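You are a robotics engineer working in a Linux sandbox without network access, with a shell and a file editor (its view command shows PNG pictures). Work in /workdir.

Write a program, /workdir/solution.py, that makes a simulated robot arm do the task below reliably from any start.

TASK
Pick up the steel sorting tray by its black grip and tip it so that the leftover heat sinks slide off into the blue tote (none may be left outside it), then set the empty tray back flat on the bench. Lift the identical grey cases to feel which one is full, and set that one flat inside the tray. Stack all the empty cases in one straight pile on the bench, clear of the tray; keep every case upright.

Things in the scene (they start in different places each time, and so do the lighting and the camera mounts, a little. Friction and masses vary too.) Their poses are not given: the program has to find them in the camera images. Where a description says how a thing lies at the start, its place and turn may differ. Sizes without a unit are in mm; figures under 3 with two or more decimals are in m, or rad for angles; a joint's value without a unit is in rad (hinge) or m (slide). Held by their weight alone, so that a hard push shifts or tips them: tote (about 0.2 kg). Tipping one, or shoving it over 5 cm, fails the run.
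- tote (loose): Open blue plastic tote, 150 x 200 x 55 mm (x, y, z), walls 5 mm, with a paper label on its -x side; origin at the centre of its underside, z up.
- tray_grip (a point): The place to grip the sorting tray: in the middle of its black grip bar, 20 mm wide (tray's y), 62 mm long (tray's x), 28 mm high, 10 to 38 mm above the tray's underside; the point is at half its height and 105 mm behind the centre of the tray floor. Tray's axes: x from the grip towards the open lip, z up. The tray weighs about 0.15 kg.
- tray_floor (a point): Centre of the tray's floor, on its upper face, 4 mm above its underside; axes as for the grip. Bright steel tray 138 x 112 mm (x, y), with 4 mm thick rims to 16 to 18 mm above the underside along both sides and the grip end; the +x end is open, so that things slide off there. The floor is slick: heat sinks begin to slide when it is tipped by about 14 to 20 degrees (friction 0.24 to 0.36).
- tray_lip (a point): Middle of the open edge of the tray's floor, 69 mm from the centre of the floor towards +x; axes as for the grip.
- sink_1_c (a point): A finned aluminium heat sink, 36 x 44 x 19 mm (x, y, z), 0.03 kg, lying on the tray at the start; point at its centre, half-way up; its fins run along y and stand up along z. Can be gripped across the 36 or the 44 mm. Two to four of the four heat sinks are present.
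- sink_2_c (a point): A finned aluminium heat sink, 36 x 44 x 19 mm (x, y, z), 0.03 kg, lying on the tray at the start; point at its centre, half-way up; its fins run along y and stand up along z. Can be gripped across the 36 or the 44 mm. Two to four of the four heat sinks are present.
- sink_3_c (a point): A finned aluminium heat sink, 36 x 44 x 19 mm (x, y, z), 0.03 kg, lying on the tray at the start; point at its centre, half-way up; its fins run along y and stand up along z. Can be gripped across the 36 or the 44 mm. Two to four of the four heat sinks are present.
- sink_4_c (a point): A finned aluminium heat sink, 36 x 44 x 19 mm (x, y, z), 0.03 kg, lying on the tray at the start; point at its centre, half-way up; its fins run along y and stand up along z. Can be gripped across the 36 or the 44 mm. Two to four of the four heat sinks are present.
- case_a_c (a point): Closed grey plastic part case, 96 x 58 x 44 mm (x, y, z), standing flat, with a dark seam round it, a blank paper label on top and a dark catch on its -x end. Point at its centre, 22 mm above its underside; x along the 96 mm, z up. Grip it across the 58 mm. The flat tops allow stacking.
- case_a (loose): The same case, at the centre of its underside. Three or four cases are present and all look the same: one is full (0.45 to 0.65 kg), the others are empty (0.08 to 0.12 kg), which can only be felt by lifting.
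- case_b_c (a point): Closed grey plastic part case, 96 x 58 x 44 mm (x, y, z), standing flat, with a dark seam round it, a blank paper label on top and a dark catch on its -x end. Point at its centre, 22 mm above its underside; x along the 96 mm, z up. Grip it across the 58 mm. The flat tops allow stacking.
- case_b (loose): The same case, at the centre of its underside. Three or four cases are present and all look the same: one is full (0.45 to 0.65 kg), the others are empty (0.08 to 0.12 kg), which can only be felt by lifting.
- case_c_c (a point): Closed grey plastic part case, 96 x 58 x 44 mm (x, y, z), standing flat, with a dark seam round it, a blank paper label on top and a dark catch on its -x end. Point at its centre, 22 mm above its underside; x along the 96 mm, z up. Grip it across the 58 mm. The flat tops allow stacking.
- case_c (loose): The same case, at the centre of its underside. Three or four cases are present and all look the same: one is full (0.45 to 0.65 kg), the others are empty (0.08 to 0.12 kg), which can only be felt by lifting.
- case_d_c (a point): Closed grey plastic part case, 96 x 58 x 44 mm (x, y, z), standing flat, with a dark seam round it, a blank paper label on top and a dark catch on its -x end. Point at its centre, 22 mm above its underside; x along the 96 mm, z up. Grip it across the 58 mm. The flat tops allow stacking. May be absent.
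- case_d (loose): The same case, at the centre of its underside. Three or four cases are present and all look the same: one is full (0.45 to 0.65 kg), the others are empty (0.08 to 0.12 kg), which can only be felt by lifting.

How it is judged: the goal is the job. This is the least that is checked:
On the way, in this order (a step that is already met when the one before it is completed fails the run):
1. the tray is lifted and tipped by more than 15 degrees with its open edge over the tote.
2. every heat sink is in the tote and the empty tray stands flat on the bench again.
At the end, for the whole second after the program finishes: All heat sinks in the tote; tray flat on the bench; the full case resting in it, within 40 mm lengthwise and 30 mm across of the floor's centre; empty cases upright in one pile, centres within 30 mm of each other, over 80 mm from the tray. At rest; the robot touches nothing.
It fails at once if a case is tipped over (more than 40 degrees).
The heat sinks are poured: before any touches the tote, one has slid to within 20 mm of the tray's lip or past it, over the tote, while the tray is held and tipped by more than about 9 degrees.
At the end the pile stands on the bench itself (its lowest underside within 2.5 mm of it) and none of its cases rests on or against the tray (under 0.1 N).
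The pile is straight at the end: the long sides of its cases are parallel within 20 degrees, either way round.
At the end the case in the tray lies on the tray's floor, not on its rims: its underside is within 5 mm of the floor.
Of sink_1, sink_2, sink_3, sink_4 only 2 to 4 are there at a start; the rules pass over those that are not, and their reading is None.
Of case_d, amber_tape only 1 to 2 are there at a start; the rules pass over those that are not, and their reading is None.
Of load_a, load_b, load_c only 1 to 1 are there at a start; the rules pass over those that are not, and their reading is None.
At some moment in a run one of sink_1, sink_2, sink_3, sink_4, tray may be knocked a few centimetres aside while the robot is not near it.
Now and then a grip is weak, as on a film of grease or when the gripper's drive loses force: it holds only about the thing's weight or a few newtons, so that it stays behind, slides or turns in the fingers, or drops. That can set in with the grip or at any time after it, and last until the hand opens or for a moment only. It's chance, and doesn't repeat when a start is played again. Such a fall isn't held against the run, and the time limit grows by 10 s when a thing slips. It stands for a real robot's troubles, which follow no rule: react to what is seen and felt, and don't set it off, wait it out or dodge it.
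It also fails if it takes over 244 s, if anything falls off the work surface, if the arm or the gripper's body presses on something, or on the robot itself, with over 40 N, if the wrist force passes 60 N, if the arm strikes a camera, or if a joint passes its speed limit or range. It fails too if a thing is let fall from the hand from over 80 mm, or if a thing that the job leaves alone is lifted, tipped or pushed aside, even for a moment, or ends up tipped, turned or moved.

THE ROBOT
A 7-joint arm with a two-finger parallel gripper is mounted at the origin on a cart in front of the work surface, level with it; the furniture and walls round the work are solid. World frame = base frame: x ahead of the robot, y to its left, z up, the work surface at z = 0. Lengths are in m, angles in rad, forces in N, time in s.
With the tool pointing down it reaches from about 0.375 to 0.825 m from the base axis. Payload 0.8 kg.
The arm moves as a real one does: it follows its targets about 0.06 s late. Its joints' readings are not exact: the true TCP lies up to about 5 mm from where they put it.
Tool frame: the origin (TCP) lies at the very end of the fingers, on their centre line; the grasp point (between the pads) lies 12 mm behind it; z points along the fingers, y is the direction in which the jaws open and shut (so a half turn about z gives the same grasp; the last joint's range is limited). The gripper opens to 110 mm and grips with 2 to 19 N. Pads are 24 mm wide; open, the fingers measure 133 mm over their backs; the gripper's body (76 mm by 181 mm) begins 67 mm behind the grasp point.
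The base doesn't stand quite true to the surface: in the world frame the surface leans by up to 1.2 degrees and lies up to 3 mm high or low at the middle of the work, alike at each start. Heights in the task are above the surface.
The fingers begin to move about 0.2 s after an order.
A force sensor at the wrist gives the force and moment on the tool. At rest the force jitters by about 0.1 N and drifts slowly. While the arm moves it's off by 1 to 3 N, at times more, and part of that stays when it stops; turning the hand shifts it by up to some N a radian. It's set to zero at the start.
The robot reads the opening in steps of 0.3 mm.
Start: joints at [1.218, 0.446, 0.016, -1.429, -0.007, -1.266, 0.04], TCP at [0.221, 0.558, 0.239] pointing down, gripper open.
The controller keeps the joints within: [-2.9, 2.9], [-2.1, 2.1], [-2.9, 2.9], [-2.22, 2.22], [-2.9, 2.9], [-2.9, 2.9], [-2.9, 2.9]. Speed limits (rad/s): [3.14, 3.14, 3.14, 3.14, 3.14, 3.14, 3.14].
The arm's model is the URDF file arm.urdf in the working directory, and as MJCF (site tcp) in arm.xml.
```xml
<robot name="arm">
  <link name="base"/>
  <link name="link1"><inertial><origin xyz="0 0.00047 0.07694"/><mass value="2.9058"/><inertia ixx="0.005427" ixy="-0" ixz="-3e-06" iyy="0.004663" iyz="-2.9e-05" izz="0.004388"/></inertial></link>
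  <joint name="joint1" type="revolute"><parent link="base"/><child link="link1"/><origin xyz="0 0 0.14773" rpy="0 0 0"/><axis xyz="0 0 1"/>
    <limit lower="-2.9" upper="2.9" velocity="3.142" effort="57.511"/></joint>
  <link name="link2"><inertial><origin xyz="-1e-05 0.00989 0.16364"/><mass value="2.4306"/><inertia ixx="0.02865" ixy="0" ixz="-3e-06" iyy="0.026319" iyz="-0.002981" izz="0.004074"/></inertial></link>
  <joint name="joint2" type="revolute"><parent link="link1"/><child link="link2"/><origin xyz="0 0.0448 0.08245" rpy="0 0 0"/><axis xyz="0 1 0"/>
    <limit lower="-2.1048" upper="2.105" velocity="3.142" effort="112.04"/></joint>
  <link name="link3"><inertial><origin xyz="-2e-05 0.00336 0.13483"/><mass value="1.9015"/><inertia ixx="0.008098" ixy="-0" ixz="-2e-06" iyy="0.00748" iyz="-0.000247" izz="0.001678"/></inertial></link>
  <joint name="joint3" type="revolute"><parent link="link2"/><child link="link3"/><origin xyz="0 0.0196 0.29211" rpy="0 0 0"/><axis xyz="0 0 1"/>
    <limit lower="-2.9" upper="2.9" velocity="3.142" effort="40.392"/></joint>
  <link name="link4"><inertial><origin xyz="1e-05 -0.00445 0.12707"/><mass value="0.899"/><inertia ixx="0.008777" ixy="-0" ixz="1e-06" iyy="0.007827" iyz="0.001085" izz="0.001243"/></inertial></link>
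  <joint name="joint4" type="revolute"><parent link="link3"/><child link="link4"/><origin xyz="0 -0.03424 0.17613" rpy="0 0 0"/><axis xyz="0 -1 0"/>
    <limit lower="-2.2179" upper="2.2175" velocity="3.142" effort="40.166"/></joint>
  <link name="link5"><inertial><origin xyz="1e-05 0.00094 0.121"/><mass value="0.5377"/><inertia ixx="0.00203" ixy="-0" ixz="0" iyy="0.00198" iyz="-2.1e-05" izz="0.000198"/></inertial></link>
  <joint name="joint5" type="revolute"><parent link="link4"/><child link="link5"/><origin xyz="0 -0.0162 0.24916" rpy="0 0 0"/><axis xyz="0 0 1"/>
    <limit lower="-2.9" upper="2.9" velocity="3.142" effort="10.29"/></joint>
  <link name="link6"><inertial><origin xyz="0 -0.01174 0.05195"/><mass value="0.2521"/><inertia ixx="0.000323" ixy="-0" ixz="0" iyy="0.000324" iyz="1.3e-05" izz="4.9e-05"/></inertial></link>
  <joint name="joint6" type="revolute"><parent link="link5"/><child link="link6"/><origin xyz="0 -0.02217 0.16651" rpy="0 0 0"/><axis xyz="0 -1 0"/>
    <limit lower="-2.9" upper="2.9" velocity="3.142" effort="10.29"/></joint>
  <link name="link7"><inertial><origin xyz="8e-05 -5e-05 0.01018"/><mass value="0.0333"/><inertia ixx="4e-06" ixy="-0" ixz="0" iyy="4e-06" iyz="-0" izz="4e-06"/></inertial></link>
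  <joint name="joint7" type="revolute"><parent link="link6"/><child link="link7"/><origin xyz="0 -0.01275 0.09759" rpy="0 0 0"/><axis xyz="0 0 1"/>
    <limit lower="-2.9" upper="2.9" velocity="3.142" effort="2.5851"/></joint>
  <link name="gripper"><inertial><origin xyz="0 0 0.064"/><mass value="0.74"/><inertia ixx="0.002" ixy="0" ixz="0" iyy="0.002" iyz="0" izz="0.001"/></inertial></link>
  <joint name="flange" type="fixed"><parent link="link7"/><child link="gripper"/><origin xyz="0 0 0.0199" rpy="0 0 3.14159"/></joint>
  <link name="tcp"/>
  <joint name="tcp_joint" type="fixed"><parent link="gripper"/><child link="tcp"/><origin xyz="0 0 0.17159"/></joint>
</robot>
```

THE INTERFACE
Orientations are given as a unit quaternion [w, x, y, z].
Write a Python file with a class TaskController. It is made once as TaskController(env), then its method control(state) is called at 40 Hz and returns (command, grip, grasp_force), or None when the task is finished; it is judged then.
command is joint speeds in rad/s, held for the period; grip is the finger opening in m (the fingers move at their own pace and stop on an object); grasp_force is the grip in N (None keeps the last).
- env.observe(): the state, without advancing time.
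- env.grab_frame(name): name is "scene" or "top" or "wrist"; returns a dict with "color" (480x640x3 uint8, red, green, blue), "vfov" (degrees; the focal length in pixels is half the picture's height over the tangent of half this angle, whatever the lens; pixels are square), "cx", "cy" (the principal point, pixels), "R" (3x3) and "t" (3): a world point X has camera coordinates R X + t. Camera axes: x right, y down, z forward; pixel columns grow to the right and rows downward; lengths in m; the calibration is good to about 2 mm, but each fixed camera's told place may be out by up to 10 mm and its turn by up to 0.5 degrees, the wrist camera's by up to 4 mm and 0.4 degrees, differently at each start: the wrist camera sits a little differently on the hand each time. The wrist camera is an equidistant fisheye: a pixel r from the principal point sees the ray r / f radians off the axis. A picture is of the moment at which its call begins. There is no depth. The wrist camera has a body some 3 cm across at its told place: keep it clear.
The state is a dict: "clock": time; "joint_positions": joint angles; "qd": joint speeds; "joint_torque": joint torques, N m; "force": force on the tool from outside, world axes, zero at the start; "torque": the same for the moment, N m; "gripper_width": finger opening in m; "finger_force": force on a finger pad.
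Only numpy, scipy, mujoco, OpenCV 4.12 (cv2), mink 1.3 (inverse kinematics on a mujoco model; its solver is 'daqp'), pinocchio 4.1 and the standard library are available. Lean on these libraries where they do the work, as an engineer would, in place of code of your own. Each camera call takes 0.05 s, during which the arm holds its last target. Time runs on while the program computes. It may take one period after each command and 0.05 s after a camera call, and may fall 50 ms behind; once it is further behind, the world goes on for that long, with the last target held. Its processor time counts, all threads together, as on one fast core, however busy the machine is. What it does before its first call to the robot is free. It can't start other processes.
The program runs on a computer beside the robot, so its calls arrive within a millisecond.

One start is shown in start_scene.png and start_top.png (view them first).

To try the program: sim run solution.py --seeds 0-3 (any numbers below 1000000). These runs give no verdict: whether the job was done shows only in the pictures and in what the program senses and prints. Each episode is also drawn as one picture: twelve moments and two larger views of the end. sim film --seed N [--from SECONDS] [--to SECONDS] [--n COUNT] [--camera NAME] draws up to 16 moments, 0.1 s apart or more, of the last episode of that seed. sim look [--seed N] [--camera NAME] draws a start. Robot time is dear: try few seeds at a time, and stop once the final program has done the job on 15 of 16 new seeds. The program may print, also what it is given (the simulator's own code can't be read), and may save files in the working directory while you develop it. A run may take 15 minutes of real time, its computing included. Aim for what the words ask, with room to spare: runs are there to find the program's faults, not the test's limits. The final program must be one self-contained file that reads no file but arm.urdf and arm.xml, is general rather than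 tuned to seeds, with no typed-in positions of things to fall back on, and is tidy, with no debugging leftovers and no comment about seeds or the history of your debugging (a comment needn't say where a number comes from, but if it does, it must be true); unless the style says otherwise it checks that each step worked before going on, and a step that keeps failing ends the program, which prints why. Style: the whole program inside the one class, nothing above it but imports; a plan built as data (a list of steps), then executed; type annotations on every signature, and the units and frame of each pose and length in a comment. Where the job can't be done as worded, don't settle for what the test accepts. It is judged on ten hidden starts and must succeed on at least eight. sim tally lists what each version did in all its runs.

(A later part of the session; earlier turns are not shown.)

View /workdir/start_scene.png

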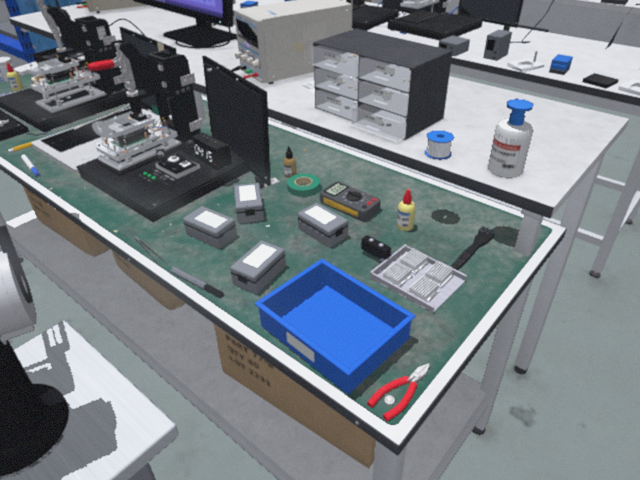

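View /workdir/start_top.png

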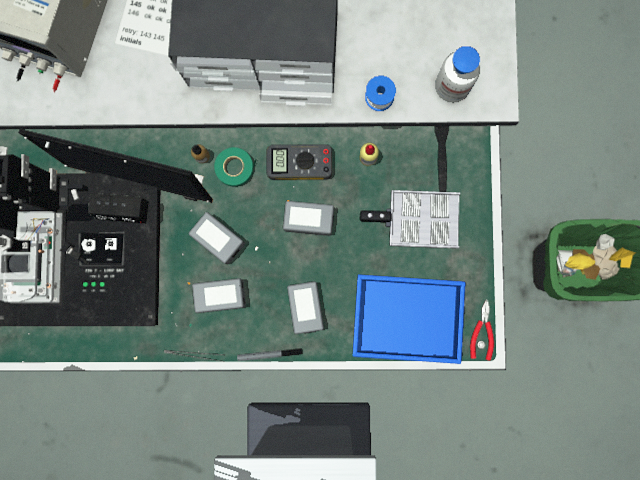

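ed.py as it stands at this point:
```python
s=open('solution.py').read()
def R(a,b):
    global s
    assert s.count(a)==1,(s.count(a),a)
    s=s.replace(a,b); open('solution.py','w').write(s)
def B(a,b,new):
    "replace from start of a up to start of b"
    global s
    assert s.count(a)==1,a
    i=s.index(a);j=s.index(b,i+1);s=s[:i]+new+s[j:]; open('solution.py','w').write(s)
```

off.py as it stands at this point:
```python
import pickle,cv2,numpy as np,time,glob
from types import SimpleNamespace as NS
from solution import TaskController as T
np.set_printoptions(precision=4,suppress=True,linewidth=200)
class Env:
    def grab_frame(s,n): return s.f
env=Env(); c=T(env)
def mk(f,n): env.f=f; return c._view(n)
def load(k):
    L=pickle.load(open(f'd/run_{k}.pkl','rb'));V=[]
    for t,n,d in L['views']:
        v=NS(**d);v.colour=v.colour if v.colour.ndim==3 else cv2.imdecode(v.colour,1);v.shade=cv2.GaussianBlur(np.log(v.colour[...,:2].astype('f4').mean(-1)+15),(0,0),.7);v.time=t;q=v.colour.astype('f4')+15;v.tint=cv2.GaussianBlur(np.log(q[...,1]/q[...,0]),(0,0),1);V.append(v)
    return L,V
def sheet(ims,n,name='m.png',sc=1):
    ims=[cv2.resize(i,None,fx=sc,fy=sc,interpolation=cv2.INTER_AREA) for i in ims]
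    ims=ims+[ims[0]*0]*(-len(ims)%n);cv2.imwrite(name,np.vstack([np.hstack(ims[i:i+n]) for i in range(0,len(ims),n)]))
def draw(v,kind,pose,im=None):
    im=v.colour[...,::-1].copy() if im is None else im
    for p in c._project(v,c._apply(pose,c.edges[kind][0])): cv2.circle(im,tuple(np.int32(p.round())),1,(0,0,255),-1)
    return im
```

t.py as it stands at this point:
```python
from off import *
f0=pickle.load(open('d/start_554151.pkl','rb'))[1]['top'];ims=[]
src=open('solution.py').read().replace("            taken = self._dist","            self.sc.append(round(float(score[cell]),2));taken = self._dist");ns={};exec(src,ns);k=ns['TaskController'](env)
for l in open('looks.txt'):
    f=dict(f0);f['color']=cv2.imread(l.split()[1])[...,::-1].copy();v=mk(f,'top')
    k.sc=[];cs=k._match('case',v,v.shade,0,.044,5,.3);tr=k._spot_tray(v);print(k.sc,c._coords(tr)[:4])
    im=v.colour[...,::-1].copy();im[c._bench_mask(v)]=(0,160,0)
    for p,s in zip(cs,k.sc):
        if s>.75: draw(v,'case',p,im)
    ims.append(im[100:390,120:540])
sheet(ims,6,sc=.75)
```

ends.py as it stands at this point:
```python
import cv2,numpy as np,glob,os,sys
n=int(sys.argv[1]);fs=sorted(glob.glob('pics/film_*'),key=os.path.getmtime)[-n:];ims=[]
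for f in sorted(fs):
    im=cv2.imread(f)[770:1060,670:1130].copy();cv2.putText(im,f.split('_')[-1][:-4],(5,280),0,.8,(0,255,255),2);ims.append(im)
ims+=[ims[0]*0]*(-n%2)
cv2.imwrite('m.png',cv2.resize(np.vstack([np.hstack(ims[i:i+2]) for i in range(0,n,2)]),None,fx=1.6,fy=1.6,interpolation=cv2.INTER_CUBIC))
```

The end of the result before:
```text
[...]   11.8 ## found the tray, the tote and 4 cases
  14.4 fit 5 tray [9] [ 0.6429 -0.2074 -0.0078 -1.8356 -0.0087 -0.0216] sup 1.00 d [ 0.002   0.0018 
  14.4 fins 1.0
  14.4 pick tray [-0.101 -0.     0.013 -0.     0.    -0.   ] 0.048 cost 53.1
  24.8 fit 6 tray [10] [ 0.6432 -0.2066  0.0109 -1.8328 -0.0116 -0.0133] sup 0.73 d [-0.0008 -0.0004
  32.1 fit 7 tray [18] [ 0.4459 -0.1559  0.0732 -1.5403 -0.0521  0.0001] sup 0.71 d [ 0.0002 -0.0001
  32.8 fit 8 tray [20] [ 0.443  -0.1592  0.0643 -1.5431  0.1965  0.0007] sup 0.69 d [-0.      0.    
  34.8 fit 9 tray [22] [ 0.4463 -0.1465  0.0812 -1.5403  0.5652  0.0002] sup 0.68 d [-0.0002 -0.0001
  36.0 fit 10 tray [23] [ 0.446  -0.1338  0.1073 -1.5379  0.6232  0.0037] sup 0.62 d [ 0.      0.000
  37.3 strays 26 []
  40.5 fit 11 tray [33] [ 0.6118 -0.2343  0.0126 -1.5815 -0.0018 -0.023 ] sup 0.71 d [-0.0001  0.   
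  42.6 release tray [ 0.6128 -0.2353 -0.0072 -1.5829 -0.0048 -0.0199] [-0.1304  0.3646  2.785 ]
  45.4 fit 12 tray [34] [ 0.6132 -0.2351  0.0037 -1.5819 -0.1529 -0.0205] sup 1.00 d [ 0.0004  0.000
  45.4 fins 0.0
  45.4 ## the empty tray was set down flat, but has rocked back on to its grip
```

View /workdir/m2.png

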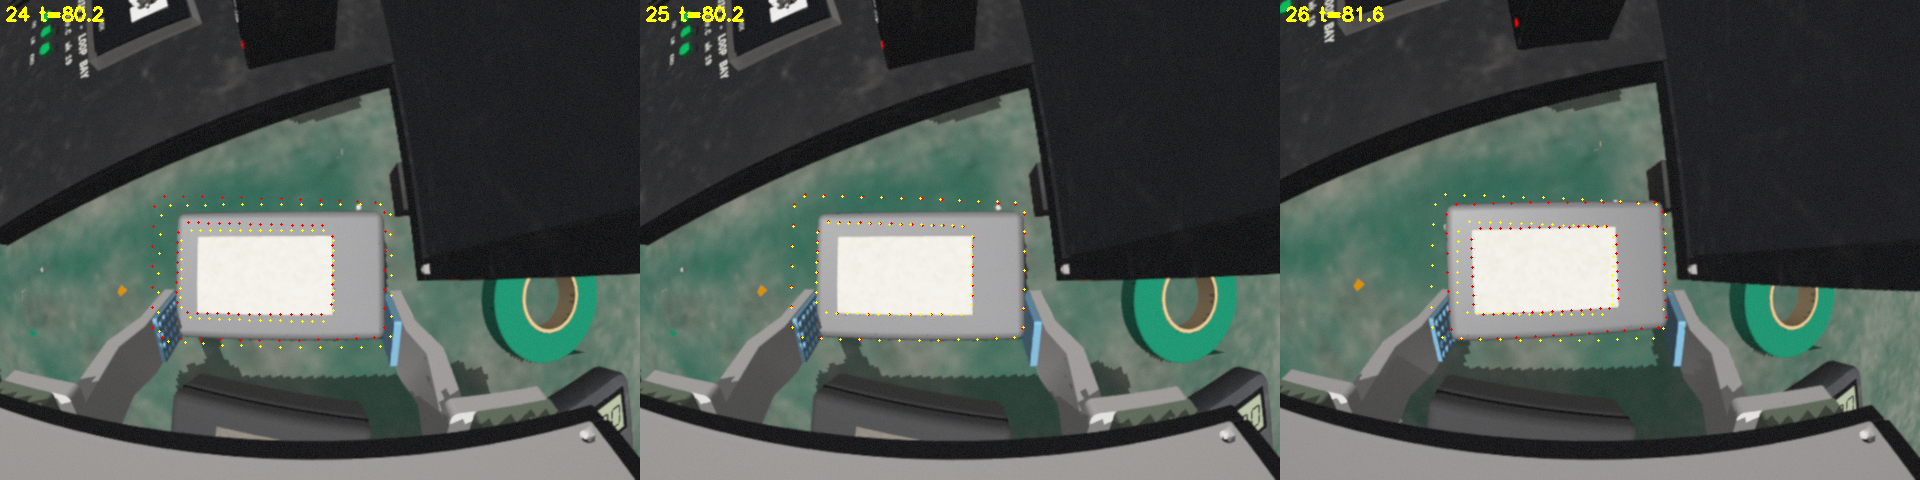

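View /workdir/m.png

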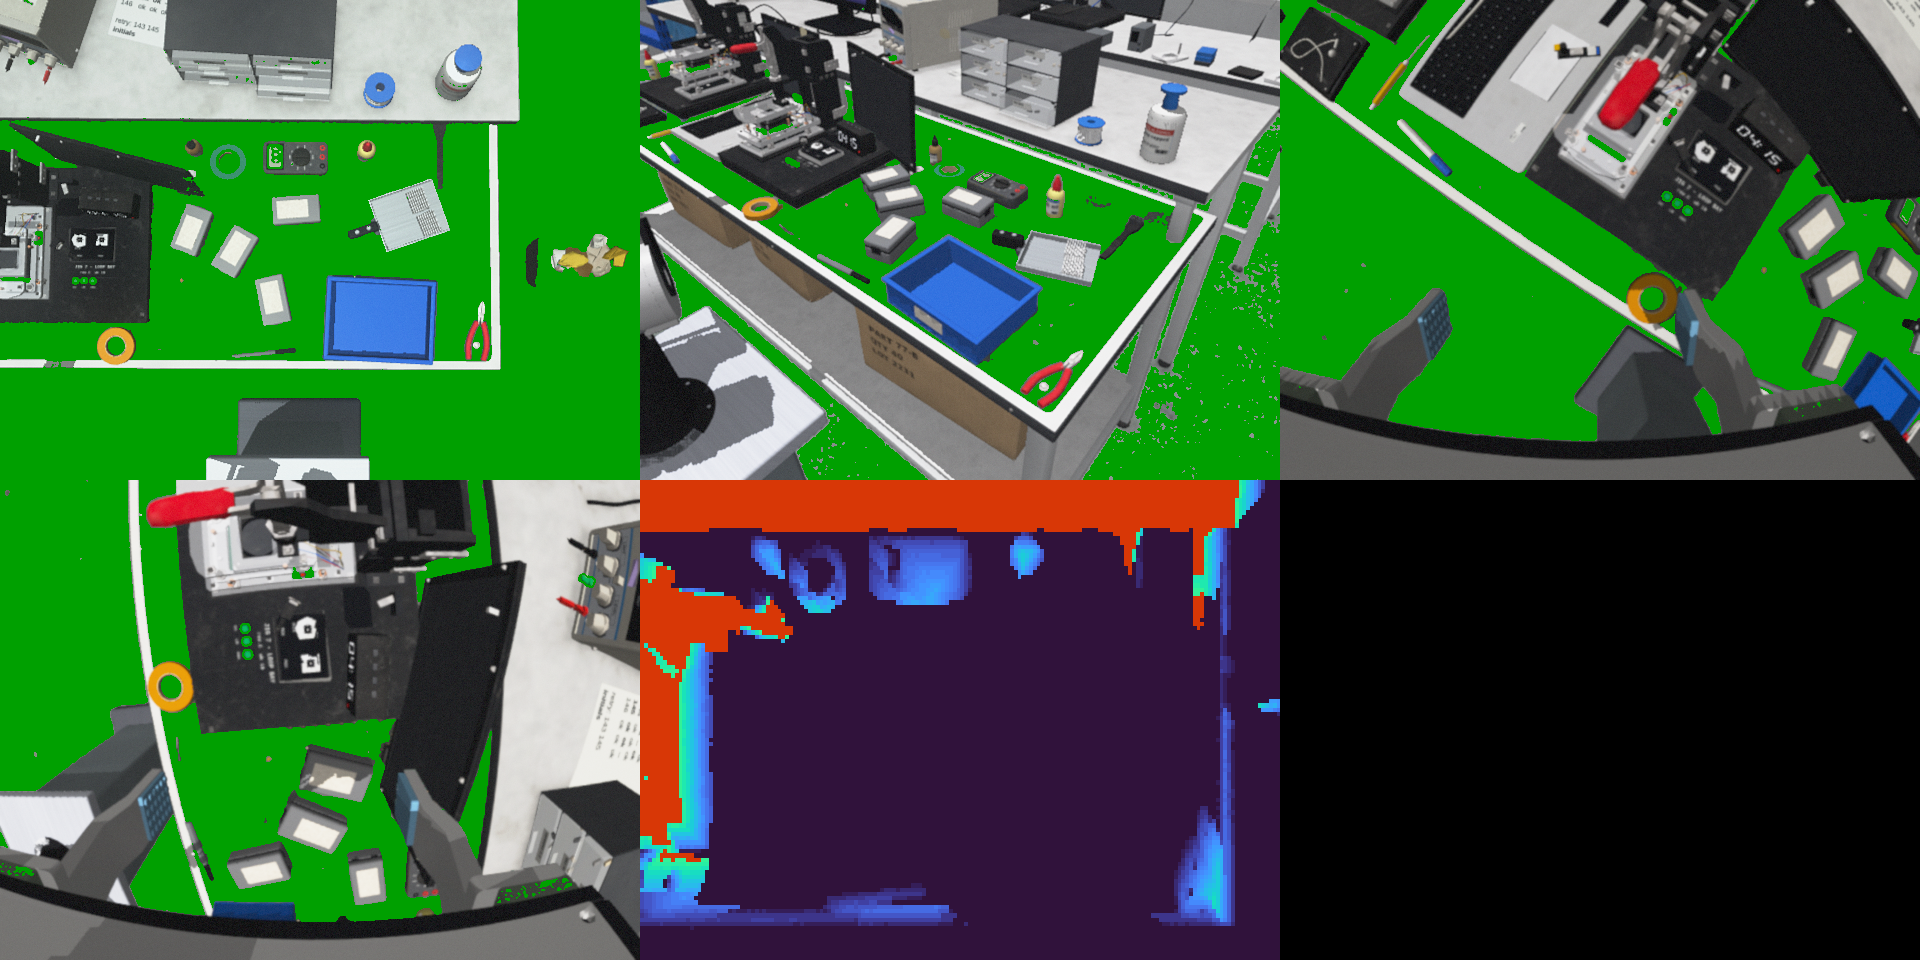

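```bash
cd /workdir; python - <<'E'
from ed import *
B('''        # The crosswise edges of the label''','''        quality, pose, self.marks''','''        # Edges of the label or rivets that run from jaw to jaw shift with any slide or swing.
        points, normals, _ = self.edges[kind]
        chosen = (points[:, 2] == points[:, 2].max()) & (abs(normals @ self.in_hand[1, :3]) < 0.7)
        sides = points[chosen] + np.array([-0.002, 0.002])[:, None, None] * normals[chosen]
        slipped = self.DOUBT_SLIPPED
        if abs(self.in_hand[1, 0]) > 0.7:  # Gripped end to end, its x and y change roles.
            slipped = slipped[[1, 0, 2, 3, 5, 4]]
        searches = [(expected, self.DOUBT_HELD)]
        if self._apart(expected, self.held.pose) < 0.01:  # It may have stayed behind.
            searches.append((self.held.pose, self.DOUBT_HELD))
        fits = []
        for guess, doubt in searches + [(expected, slipped * scale) for scale in (0.4, 0.7, 1.0)]:
            pose, support = self._fit(kind, guess, [view], doubt, pivot)
            marks = self._project(view, self._apply(pose, sides))
            seen = self._marks_seen(view, marks)
            fits.append(((2 * support + seen.mean()) / 3, pose, marks[:, seen]))
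            if seen.mean() > 0.75 and support > (0.57 if kind == "tray" else 0.7):
                break
''')
R("< 0.6 * self.GRIP_FORCE","< 0.85 * self.GRIP_FORCE")
R('''        case = self._full_case()
        if self.held''','''        for case in reversed(self.cases):  # These are weighed again only if none has felt full.
            yield from self._weigh(case)
        case = self._full_case()
        if self.held''')
R('''            return crowding + (0.0 if crowding < 60.0''','''            crowding += 40.0 * sum(abs(grasp.hand - hand).max() < 0.02 for hand in self.blocked)
            return crowding + (0.0 if crowding < 160.0''')
R('''        yield from self._travel(self._raised(grasp.hand, self.APPROACH))
''','''        self.blocked.append(grasp.hand)  # Until the hand has got there.
        yield from self._travel(self._raised(grasp.hand, self.APPROACH))
''')
R('''        unloaded = yield from self._feel()
''','''        self.blocked.pop()
        unloaded = yield from self._feel()
''')
R('''        self.poured = False
''','''        self.blocked: list[np.ndarray] = []  # grasps the hand could not get to; world, m
        self.poured = False
''')
E
awk 'length>100' solution.py
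cat > t.py <<'E'
from off import *
for key in (779695,705718):
  L,V=load(key);ts=np.array([s['clock'] for s,q in L['st']]);last=None;lv=None
  for i,(k,g,vs,d,p,r) in enumerate(L['fits']):
    if p is None: last=r[0] if len(vs)==1 or k=='case' else last;continue
    if vs==lv: continue
    lv=vs;v=V[vs[0]];c.state=L['st'][np.abs(ts-v.time).argmin()][0];c.held=c.Thing(k,last);c.in_hand=np.linalg.inv(c._hand())@g;c._view=lambda n:v
    t=time.process_time();print(i,k,round(c._measure_hold(),4),c.marks.shape[1],round(time.process_time()-t,2),end=' | ')
E
python t.py; md5sum solution.py; sim run solution.py --seeds 100-103; python ends.py 4
```

View /workdir/m.png

```text
6 tray 0.001 12 0.13 | 7 tray -0.0001 12 0.11 | 8 tray 0.0003 12 0.12 | 9 tray 0.0009 12 0.6 | 10 tray 0.0006 12 0.87 | 11 tray 0.0003 12 0.11 | 15 case 0.0066 16 0.07 | 16 case 0.0003 16 0.08 | 18 case 0.0011 16 0.09 | 19 case 0.0001 16 0.08 | 21 case 0.0008 16 0.1 | 22 case 0.0001 16 0.1 | 24 case 0.0205 28 0.24 | 25 case 0.0289 28 0.18 | 26 case 0.0115 28 0.22 | 28 case 0.0017 28 0.07 | 32 case 0.0006 28 0.08 | 37 case 0.0016 16 0.08 | 38 case 0.0003 16 0.09 | 41 case 0.0007 28 0.09 | 42 case 0.0003 28 0.09 | 6 tray 0.0024 12 0.16 | 7 tray -0.0001 12 0.13 | 8 tray 0.0 12 0.12 | 9 tray 0.0035 12 0.17 | 10 tray 0.0003 12 0.91 | 11 tray 0.0001 12 0.15 | 15 case -0.0012 16 0.1 | 16 case 0.0002 16 0.1 | 18 case -0.0001 14 0.12 | 19 case 0.0003 14 0.11 | 21 case -0.0002 16 0.11 | 25 case 0.0006 16 0.71 | 30 case -0.0011 16 0.09 | 31 case 0.0001 16 0.08 | edd2126f0bfea55b30b0559bfef47a86  solution.py
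seed 100: ran (88.23 s, 5.68 s of it while the program computed)
  peaks (forces smoothed over 0.04 s; joint_speed as a share of its limit): {'wrist_N': 6.62, 'joint_speed': 0.7}
  printed:
    [ 11.8 s] found the tray, the tote and 3 cases
    [ 46.0 s] the case weighs 5.6 N: full
    [ 86.6 s] job done
seed 101: ran (73.38 s, 5.53 s of it while the program computed)
  peaks (forces smoothed over 0.04 s; joint_speed as a share of its limit): {'wrist_N': 7.11, 'joint_speed': 0.7}
  printed:
    [ 12.0 s] found the tray, the tote and 3 cases
    [ 35.8 s] the empty tray was set down flat, but has rocked back on to its grip
    [ 45.5 s] the case weighs 5.1 N: full
    [ 71.7 s] job done
seed 102: ran (102.68 s, 7.78 s of it while the program computed)
  peaks (forces smoothed over 0.04 s; joint_speed as a share of its limit): {'wrist_N': 7.46, 'joint_speed': 0.7}
  printed:
    [ 12.1 s] found the tray, the tote and 4 cases
    [ 20.0 s] 'pour the heat sinks into the tote' failed: the tray slipped in the fingers
    [ 49.6 s] the empty tray was set down flat, but has rocked back on to its grip
    [ 61.0 s] the case weighs 5.6 N: full
    [101.0 s] job done
seed 103: ran (103.13 s, 5.78 s of it while the program computed)
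  peaks (forces smoothed over 0.04 s; joint_speed as a share of its limit): {'wrist_N': 7.03, 'joint_speed': 0.7}
  printed:
    [ 12.0 s] found the tray, the tote and 4 cases
    [ 34.7 s] the empty tray was set down flat, but has rocked back on to its grip
    [ 44.3 s] the case weighs 1.3 N: empty
    [ 53.3 s] 'weigh case 2' failed: the case slipped in the fingers
    [ 60.5 s] the case weighs 6.3 N: full
    [101.5 s] job done
seed 100 drawn, picture: /workdir/pics/film_25_100.png
seed 101 drawn, picture: /workdir/pics/film_25_101.png
seed 102 drawn, picture: /workdir/pics/film_25_102.png
seed 103 drawn, picture: /workdir/pics/film_25_103.png
4 run
```

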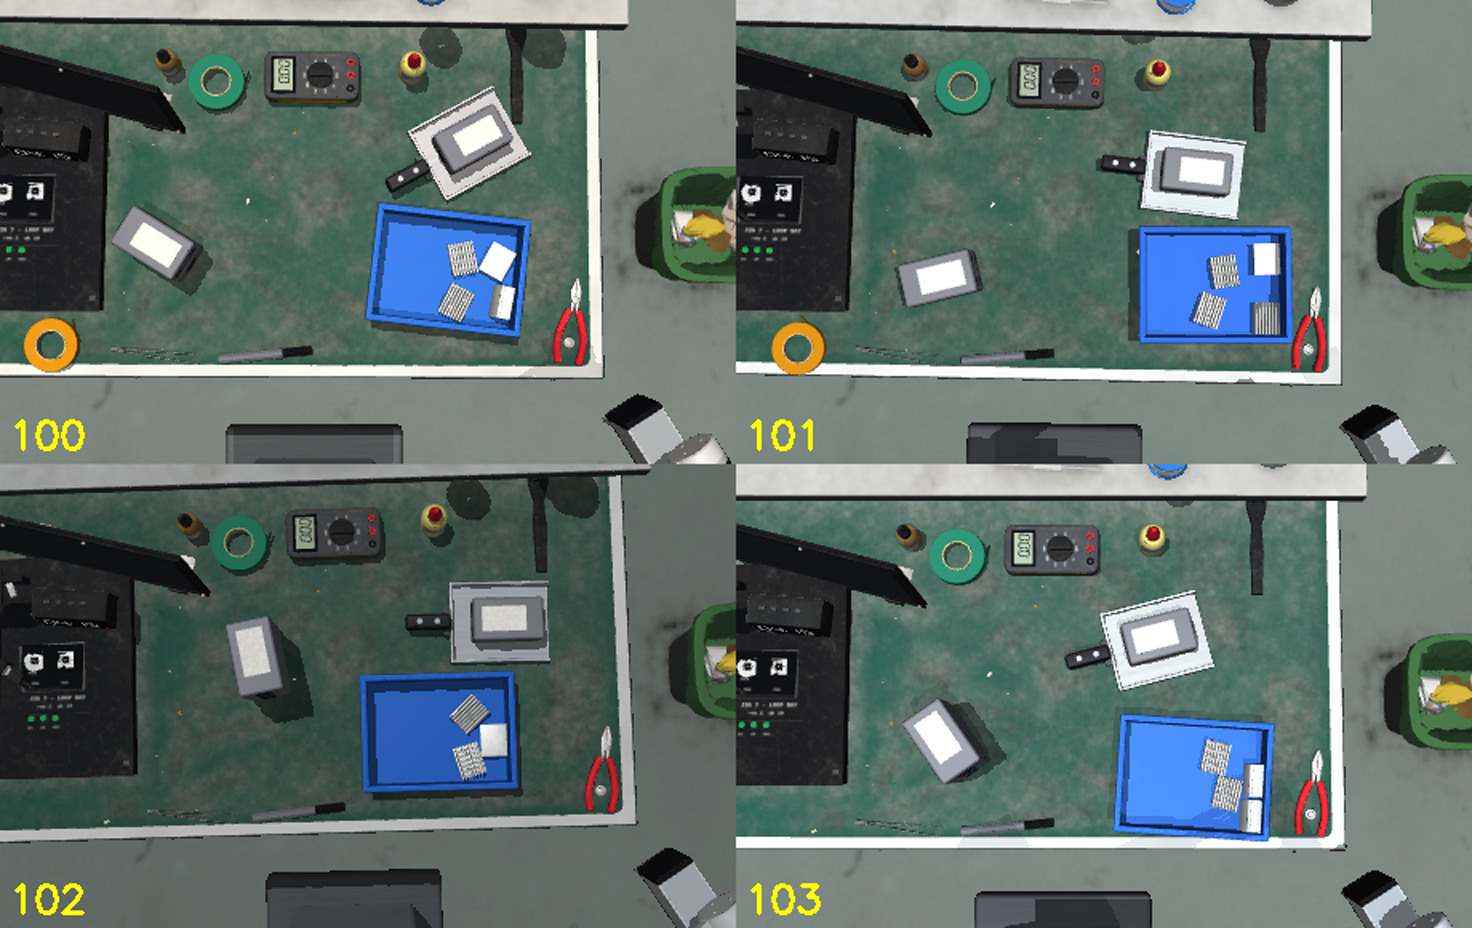

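```bash
cd /workdir && md5sum solution.py && sim run solution.py --seeds 104-107 2>&1 | tail -80 && python ends.py 4
```

```text
edd2126f0bfea55b30b0559bfef47a86  solution.py
seed 104: ran (100.86 s, 6.38 s of it while the program computed)
  peaks (forces smoothed over 0.04 s; joint_speed as a share of its limit): {'wrist_N': 7.32, 'joint_speed': 0.7}
  printed:
    [ 11.8 s] found the tray, the tote and 3 cases
    [ 35.6 s] the empty tray was set down flat, but has rocked back on to its grip
    [ 44.9 s] the case weighs 1.4 N: empty
    [ 54.3 s] the case weighs 1.2 N: empty
    [ 63.2 s] 'weigh case 3' failed: the case slipped in the fingers
    [ 70.1 s] the case weighs 6.2 N: full
    [ 99.2 s] job done
seed 105: ran (104.92 s, 6.55 s of it while the program computed)
  peaks (forces smoothed over 0.04 s; joint_speed as a share of its limit): {'wrist_N': 9.06, 'joint_speed': 0.7}
  printed:
    [ 12.0 s] found the tray, the tote and 3 cases
    [ 35.5 s] the empty tray was set down flat, but has rocked back on to its grip
    [ 45.3 s] the case weighs 1.1 N: empty
    [ 54.5 s] the case weighs 1.1 N: empty
    [ 63.9 s] the case weighs 6.1 N: full
    [103.3 s] job done
seed 106: ran (99.77 s, 5.78 s of it while the program computed)
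  peaks (forces smoothed over 0.04 s; joint_speed as a share of its limit): {'wrist_N': 13.12, 'joint_speed': 0.7}
  printed:
    [ 11.8 s] found the tray, the tote and 4 cases
    [ 35.7 s] the empty tray was set down flat, but has rocked back on to its grip
    [ 45.4 s] the case weighs 1.2 N: empty
    [ 54.9 s] the case weighs 5.9 N: full
    [ 98.1 s] job done
seed 107: ran (97.67 s, 5.79 s of it while the program computed)
  peaks (forces smoothed over 0.04 s; joint_speed as a share of its limit): {'wrist_N': 7.59, 'joint_speed': 0.7}
  printed:
    [ 12.0 s] found the tray, the tote and 4 cases
    [ 35.0 s] the empty tray was set down flat, but has rocked back on to its grip
    [ 44.7 s] the case weighs 1.1 N: empty
    [ 53.7 s] the case weighs 5.1 N: full
    [ 96.0 s] job done
seed 104 drawn, picture: /workdir/pics/film_29_104.png
seed 105 drawn, picture: /workdir/pics/film_29_105.png
seed 106 drawn, picture: /workdir/pics/film_29_106.png
seed 107 drawn, picture: /workdir/pics/film_29_107.png
4 run
```

View /workdir/m.png

View /workdir/pics/film_29_106.png

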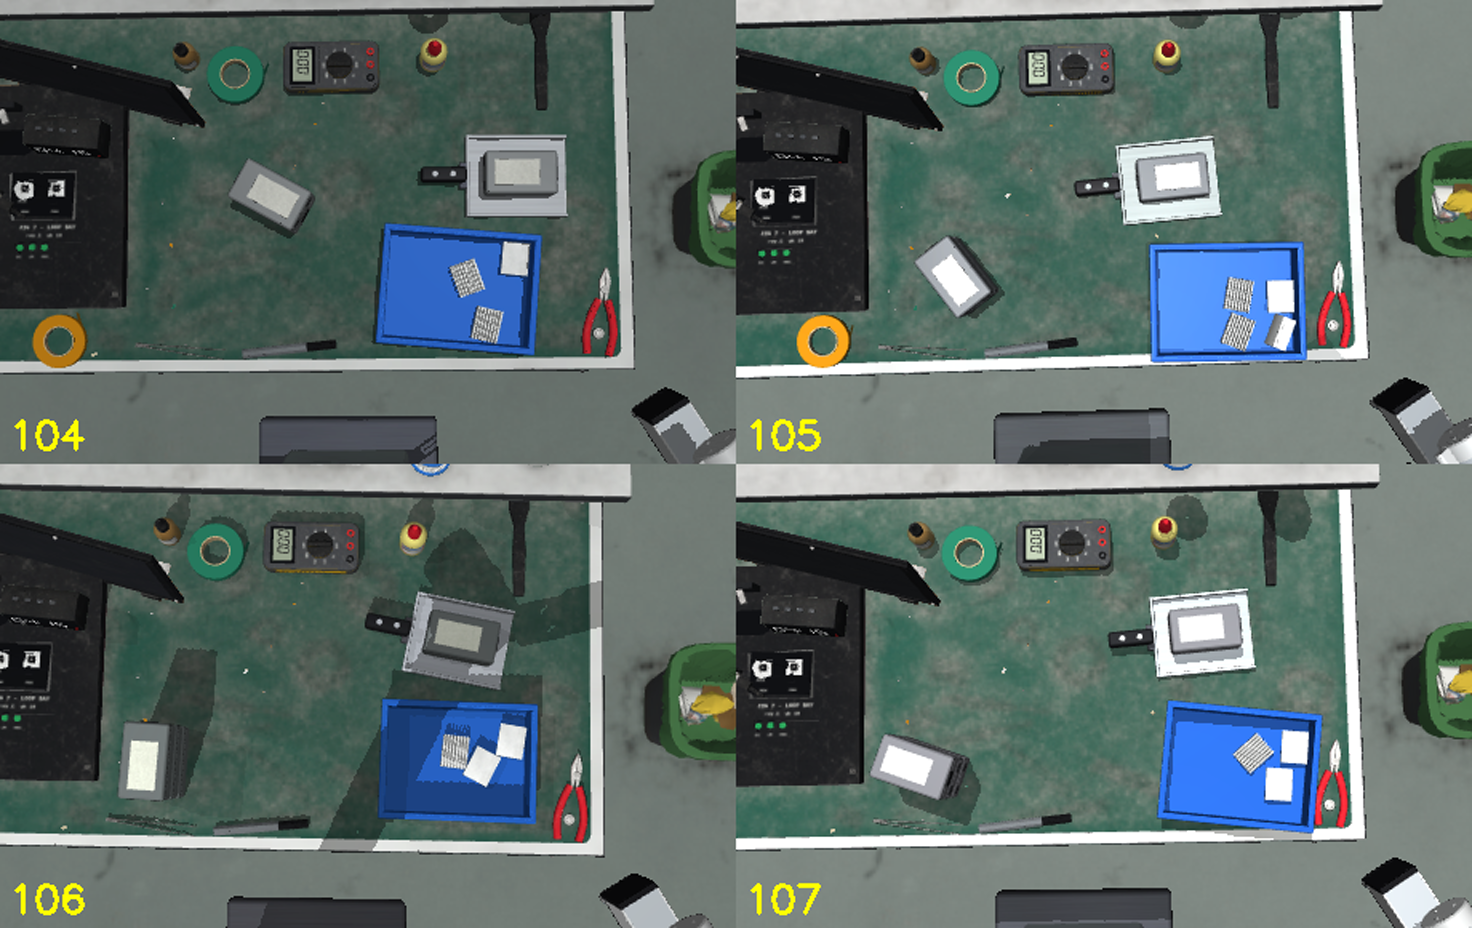

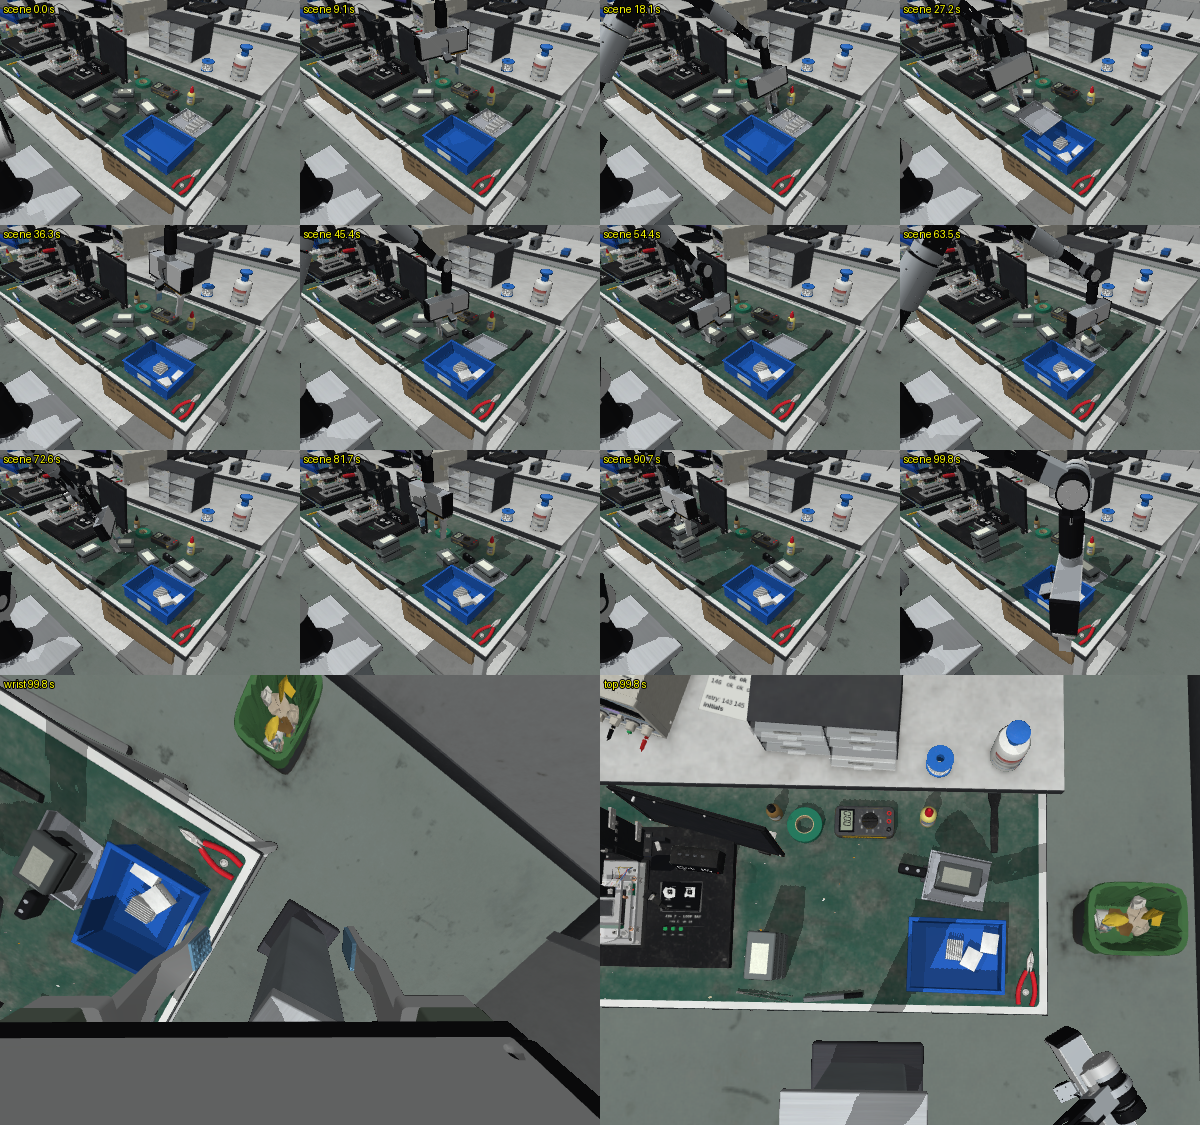

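```bash
cd /workdir && sim run solution.py --seeds 108-111 2>&1 | tail -80 && python ends.py 4; sim film --seed 100 --from 30 --to 38 --n 12 --camera wrist
```

```text
seed 108: ran (105.29 s, 6.12 s of it while the program computed)
  peaks (forces smoothed over 0.04 s; joint_speed as a share of its limit): {'wrist_N': 6.1, 'joint_speed': 0.7}
  printed:
    [ 11.9 s] found the tray, the tote and 3 cases
    [ 36.6 s] the empty tray was set down flat, but has rocked back on to its grip
    [ 46.2 s] the case weighs 1.1 N: empty
    [ 55.9 s] the case weighs 1.2 N: empty
    [ 65.5 s] the case weighs 5.1 N: full
    [ 84.8 s] 'stack layer 2' failed: the case slipped in the fingers
    [103.6 s] job done
seed 109: ran (108.47 s, 6.4 s of it while the program computed)
  peaks (forces smoothed over 0.04 s; joint_speed as a share of its limit): {'wrist_N': 7.16, 'joint_speed': 0.7}
  printed:
    [ 11.8 s] found the tray, the tote and 4 cases
    [ 35.1 s] the empty tray was set down flat, but has rocked back on to its grip
    [ 45.0 s] the case weighs 1.1 N: empty
    [ 54.7 s] the case weighs 1.4 N: empty
    [ 63.8 s] the case weighs 4.9 N: full
    [106.9 s] job done
seed 110: ran (105.82 s, 5.55 s of it while the program computed)
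  peaks (forces smoothed over 0.04 s; joint_speed as a share of its limit): {'wrist_N': 6.53, 'joint_speed': 0.7}
  printed:
    [ 12.0 s] found the tray, the tote and 4 cases
    [ 34.7 s] the empty tray was set down flat, but has rocked back on to its grip
    [ 44.0 s] the case weighs 0.8 N: empty
    [ 52.9 s] the case weighs 1.3 N: empty
    [ 63.1 s] the case weighs 5.2 N: full
    [104.2 s] job done
seed 111: ran (104.95 s, 5.67 s of it while the program computed)
  peaks (forces smoothed over 0.04 s; joint_speed as a share of its limit): {'wrist_N': 11.95, 'joint_speed': 0.7}
  printed:
    [ 11.8 s] found the tray, the tote and 4 cases
    [ 34.4 s] the empty tray was set down flat, but has rocked back on to its grip
    [ 62.0 s] the case weighs 5.3 N: full
    [103.3 s] job done
seed 108 drawn, picture: /workdir/pics/film_33_108.png
seed 109 drawn, picture: /workdir/pics/film_33_109.png
seed 110 drawn, picture: /workdir/pics/film_33_110.png
seed 111 drawn, picture: /workdir/pics/film_33_111.png
4 run
picture: /workdir/pics/part_2_100.png
```

View /workdir/m.png

View /workdir/pics/part_2_100.png

View /workdir/pics/film_33_111.png

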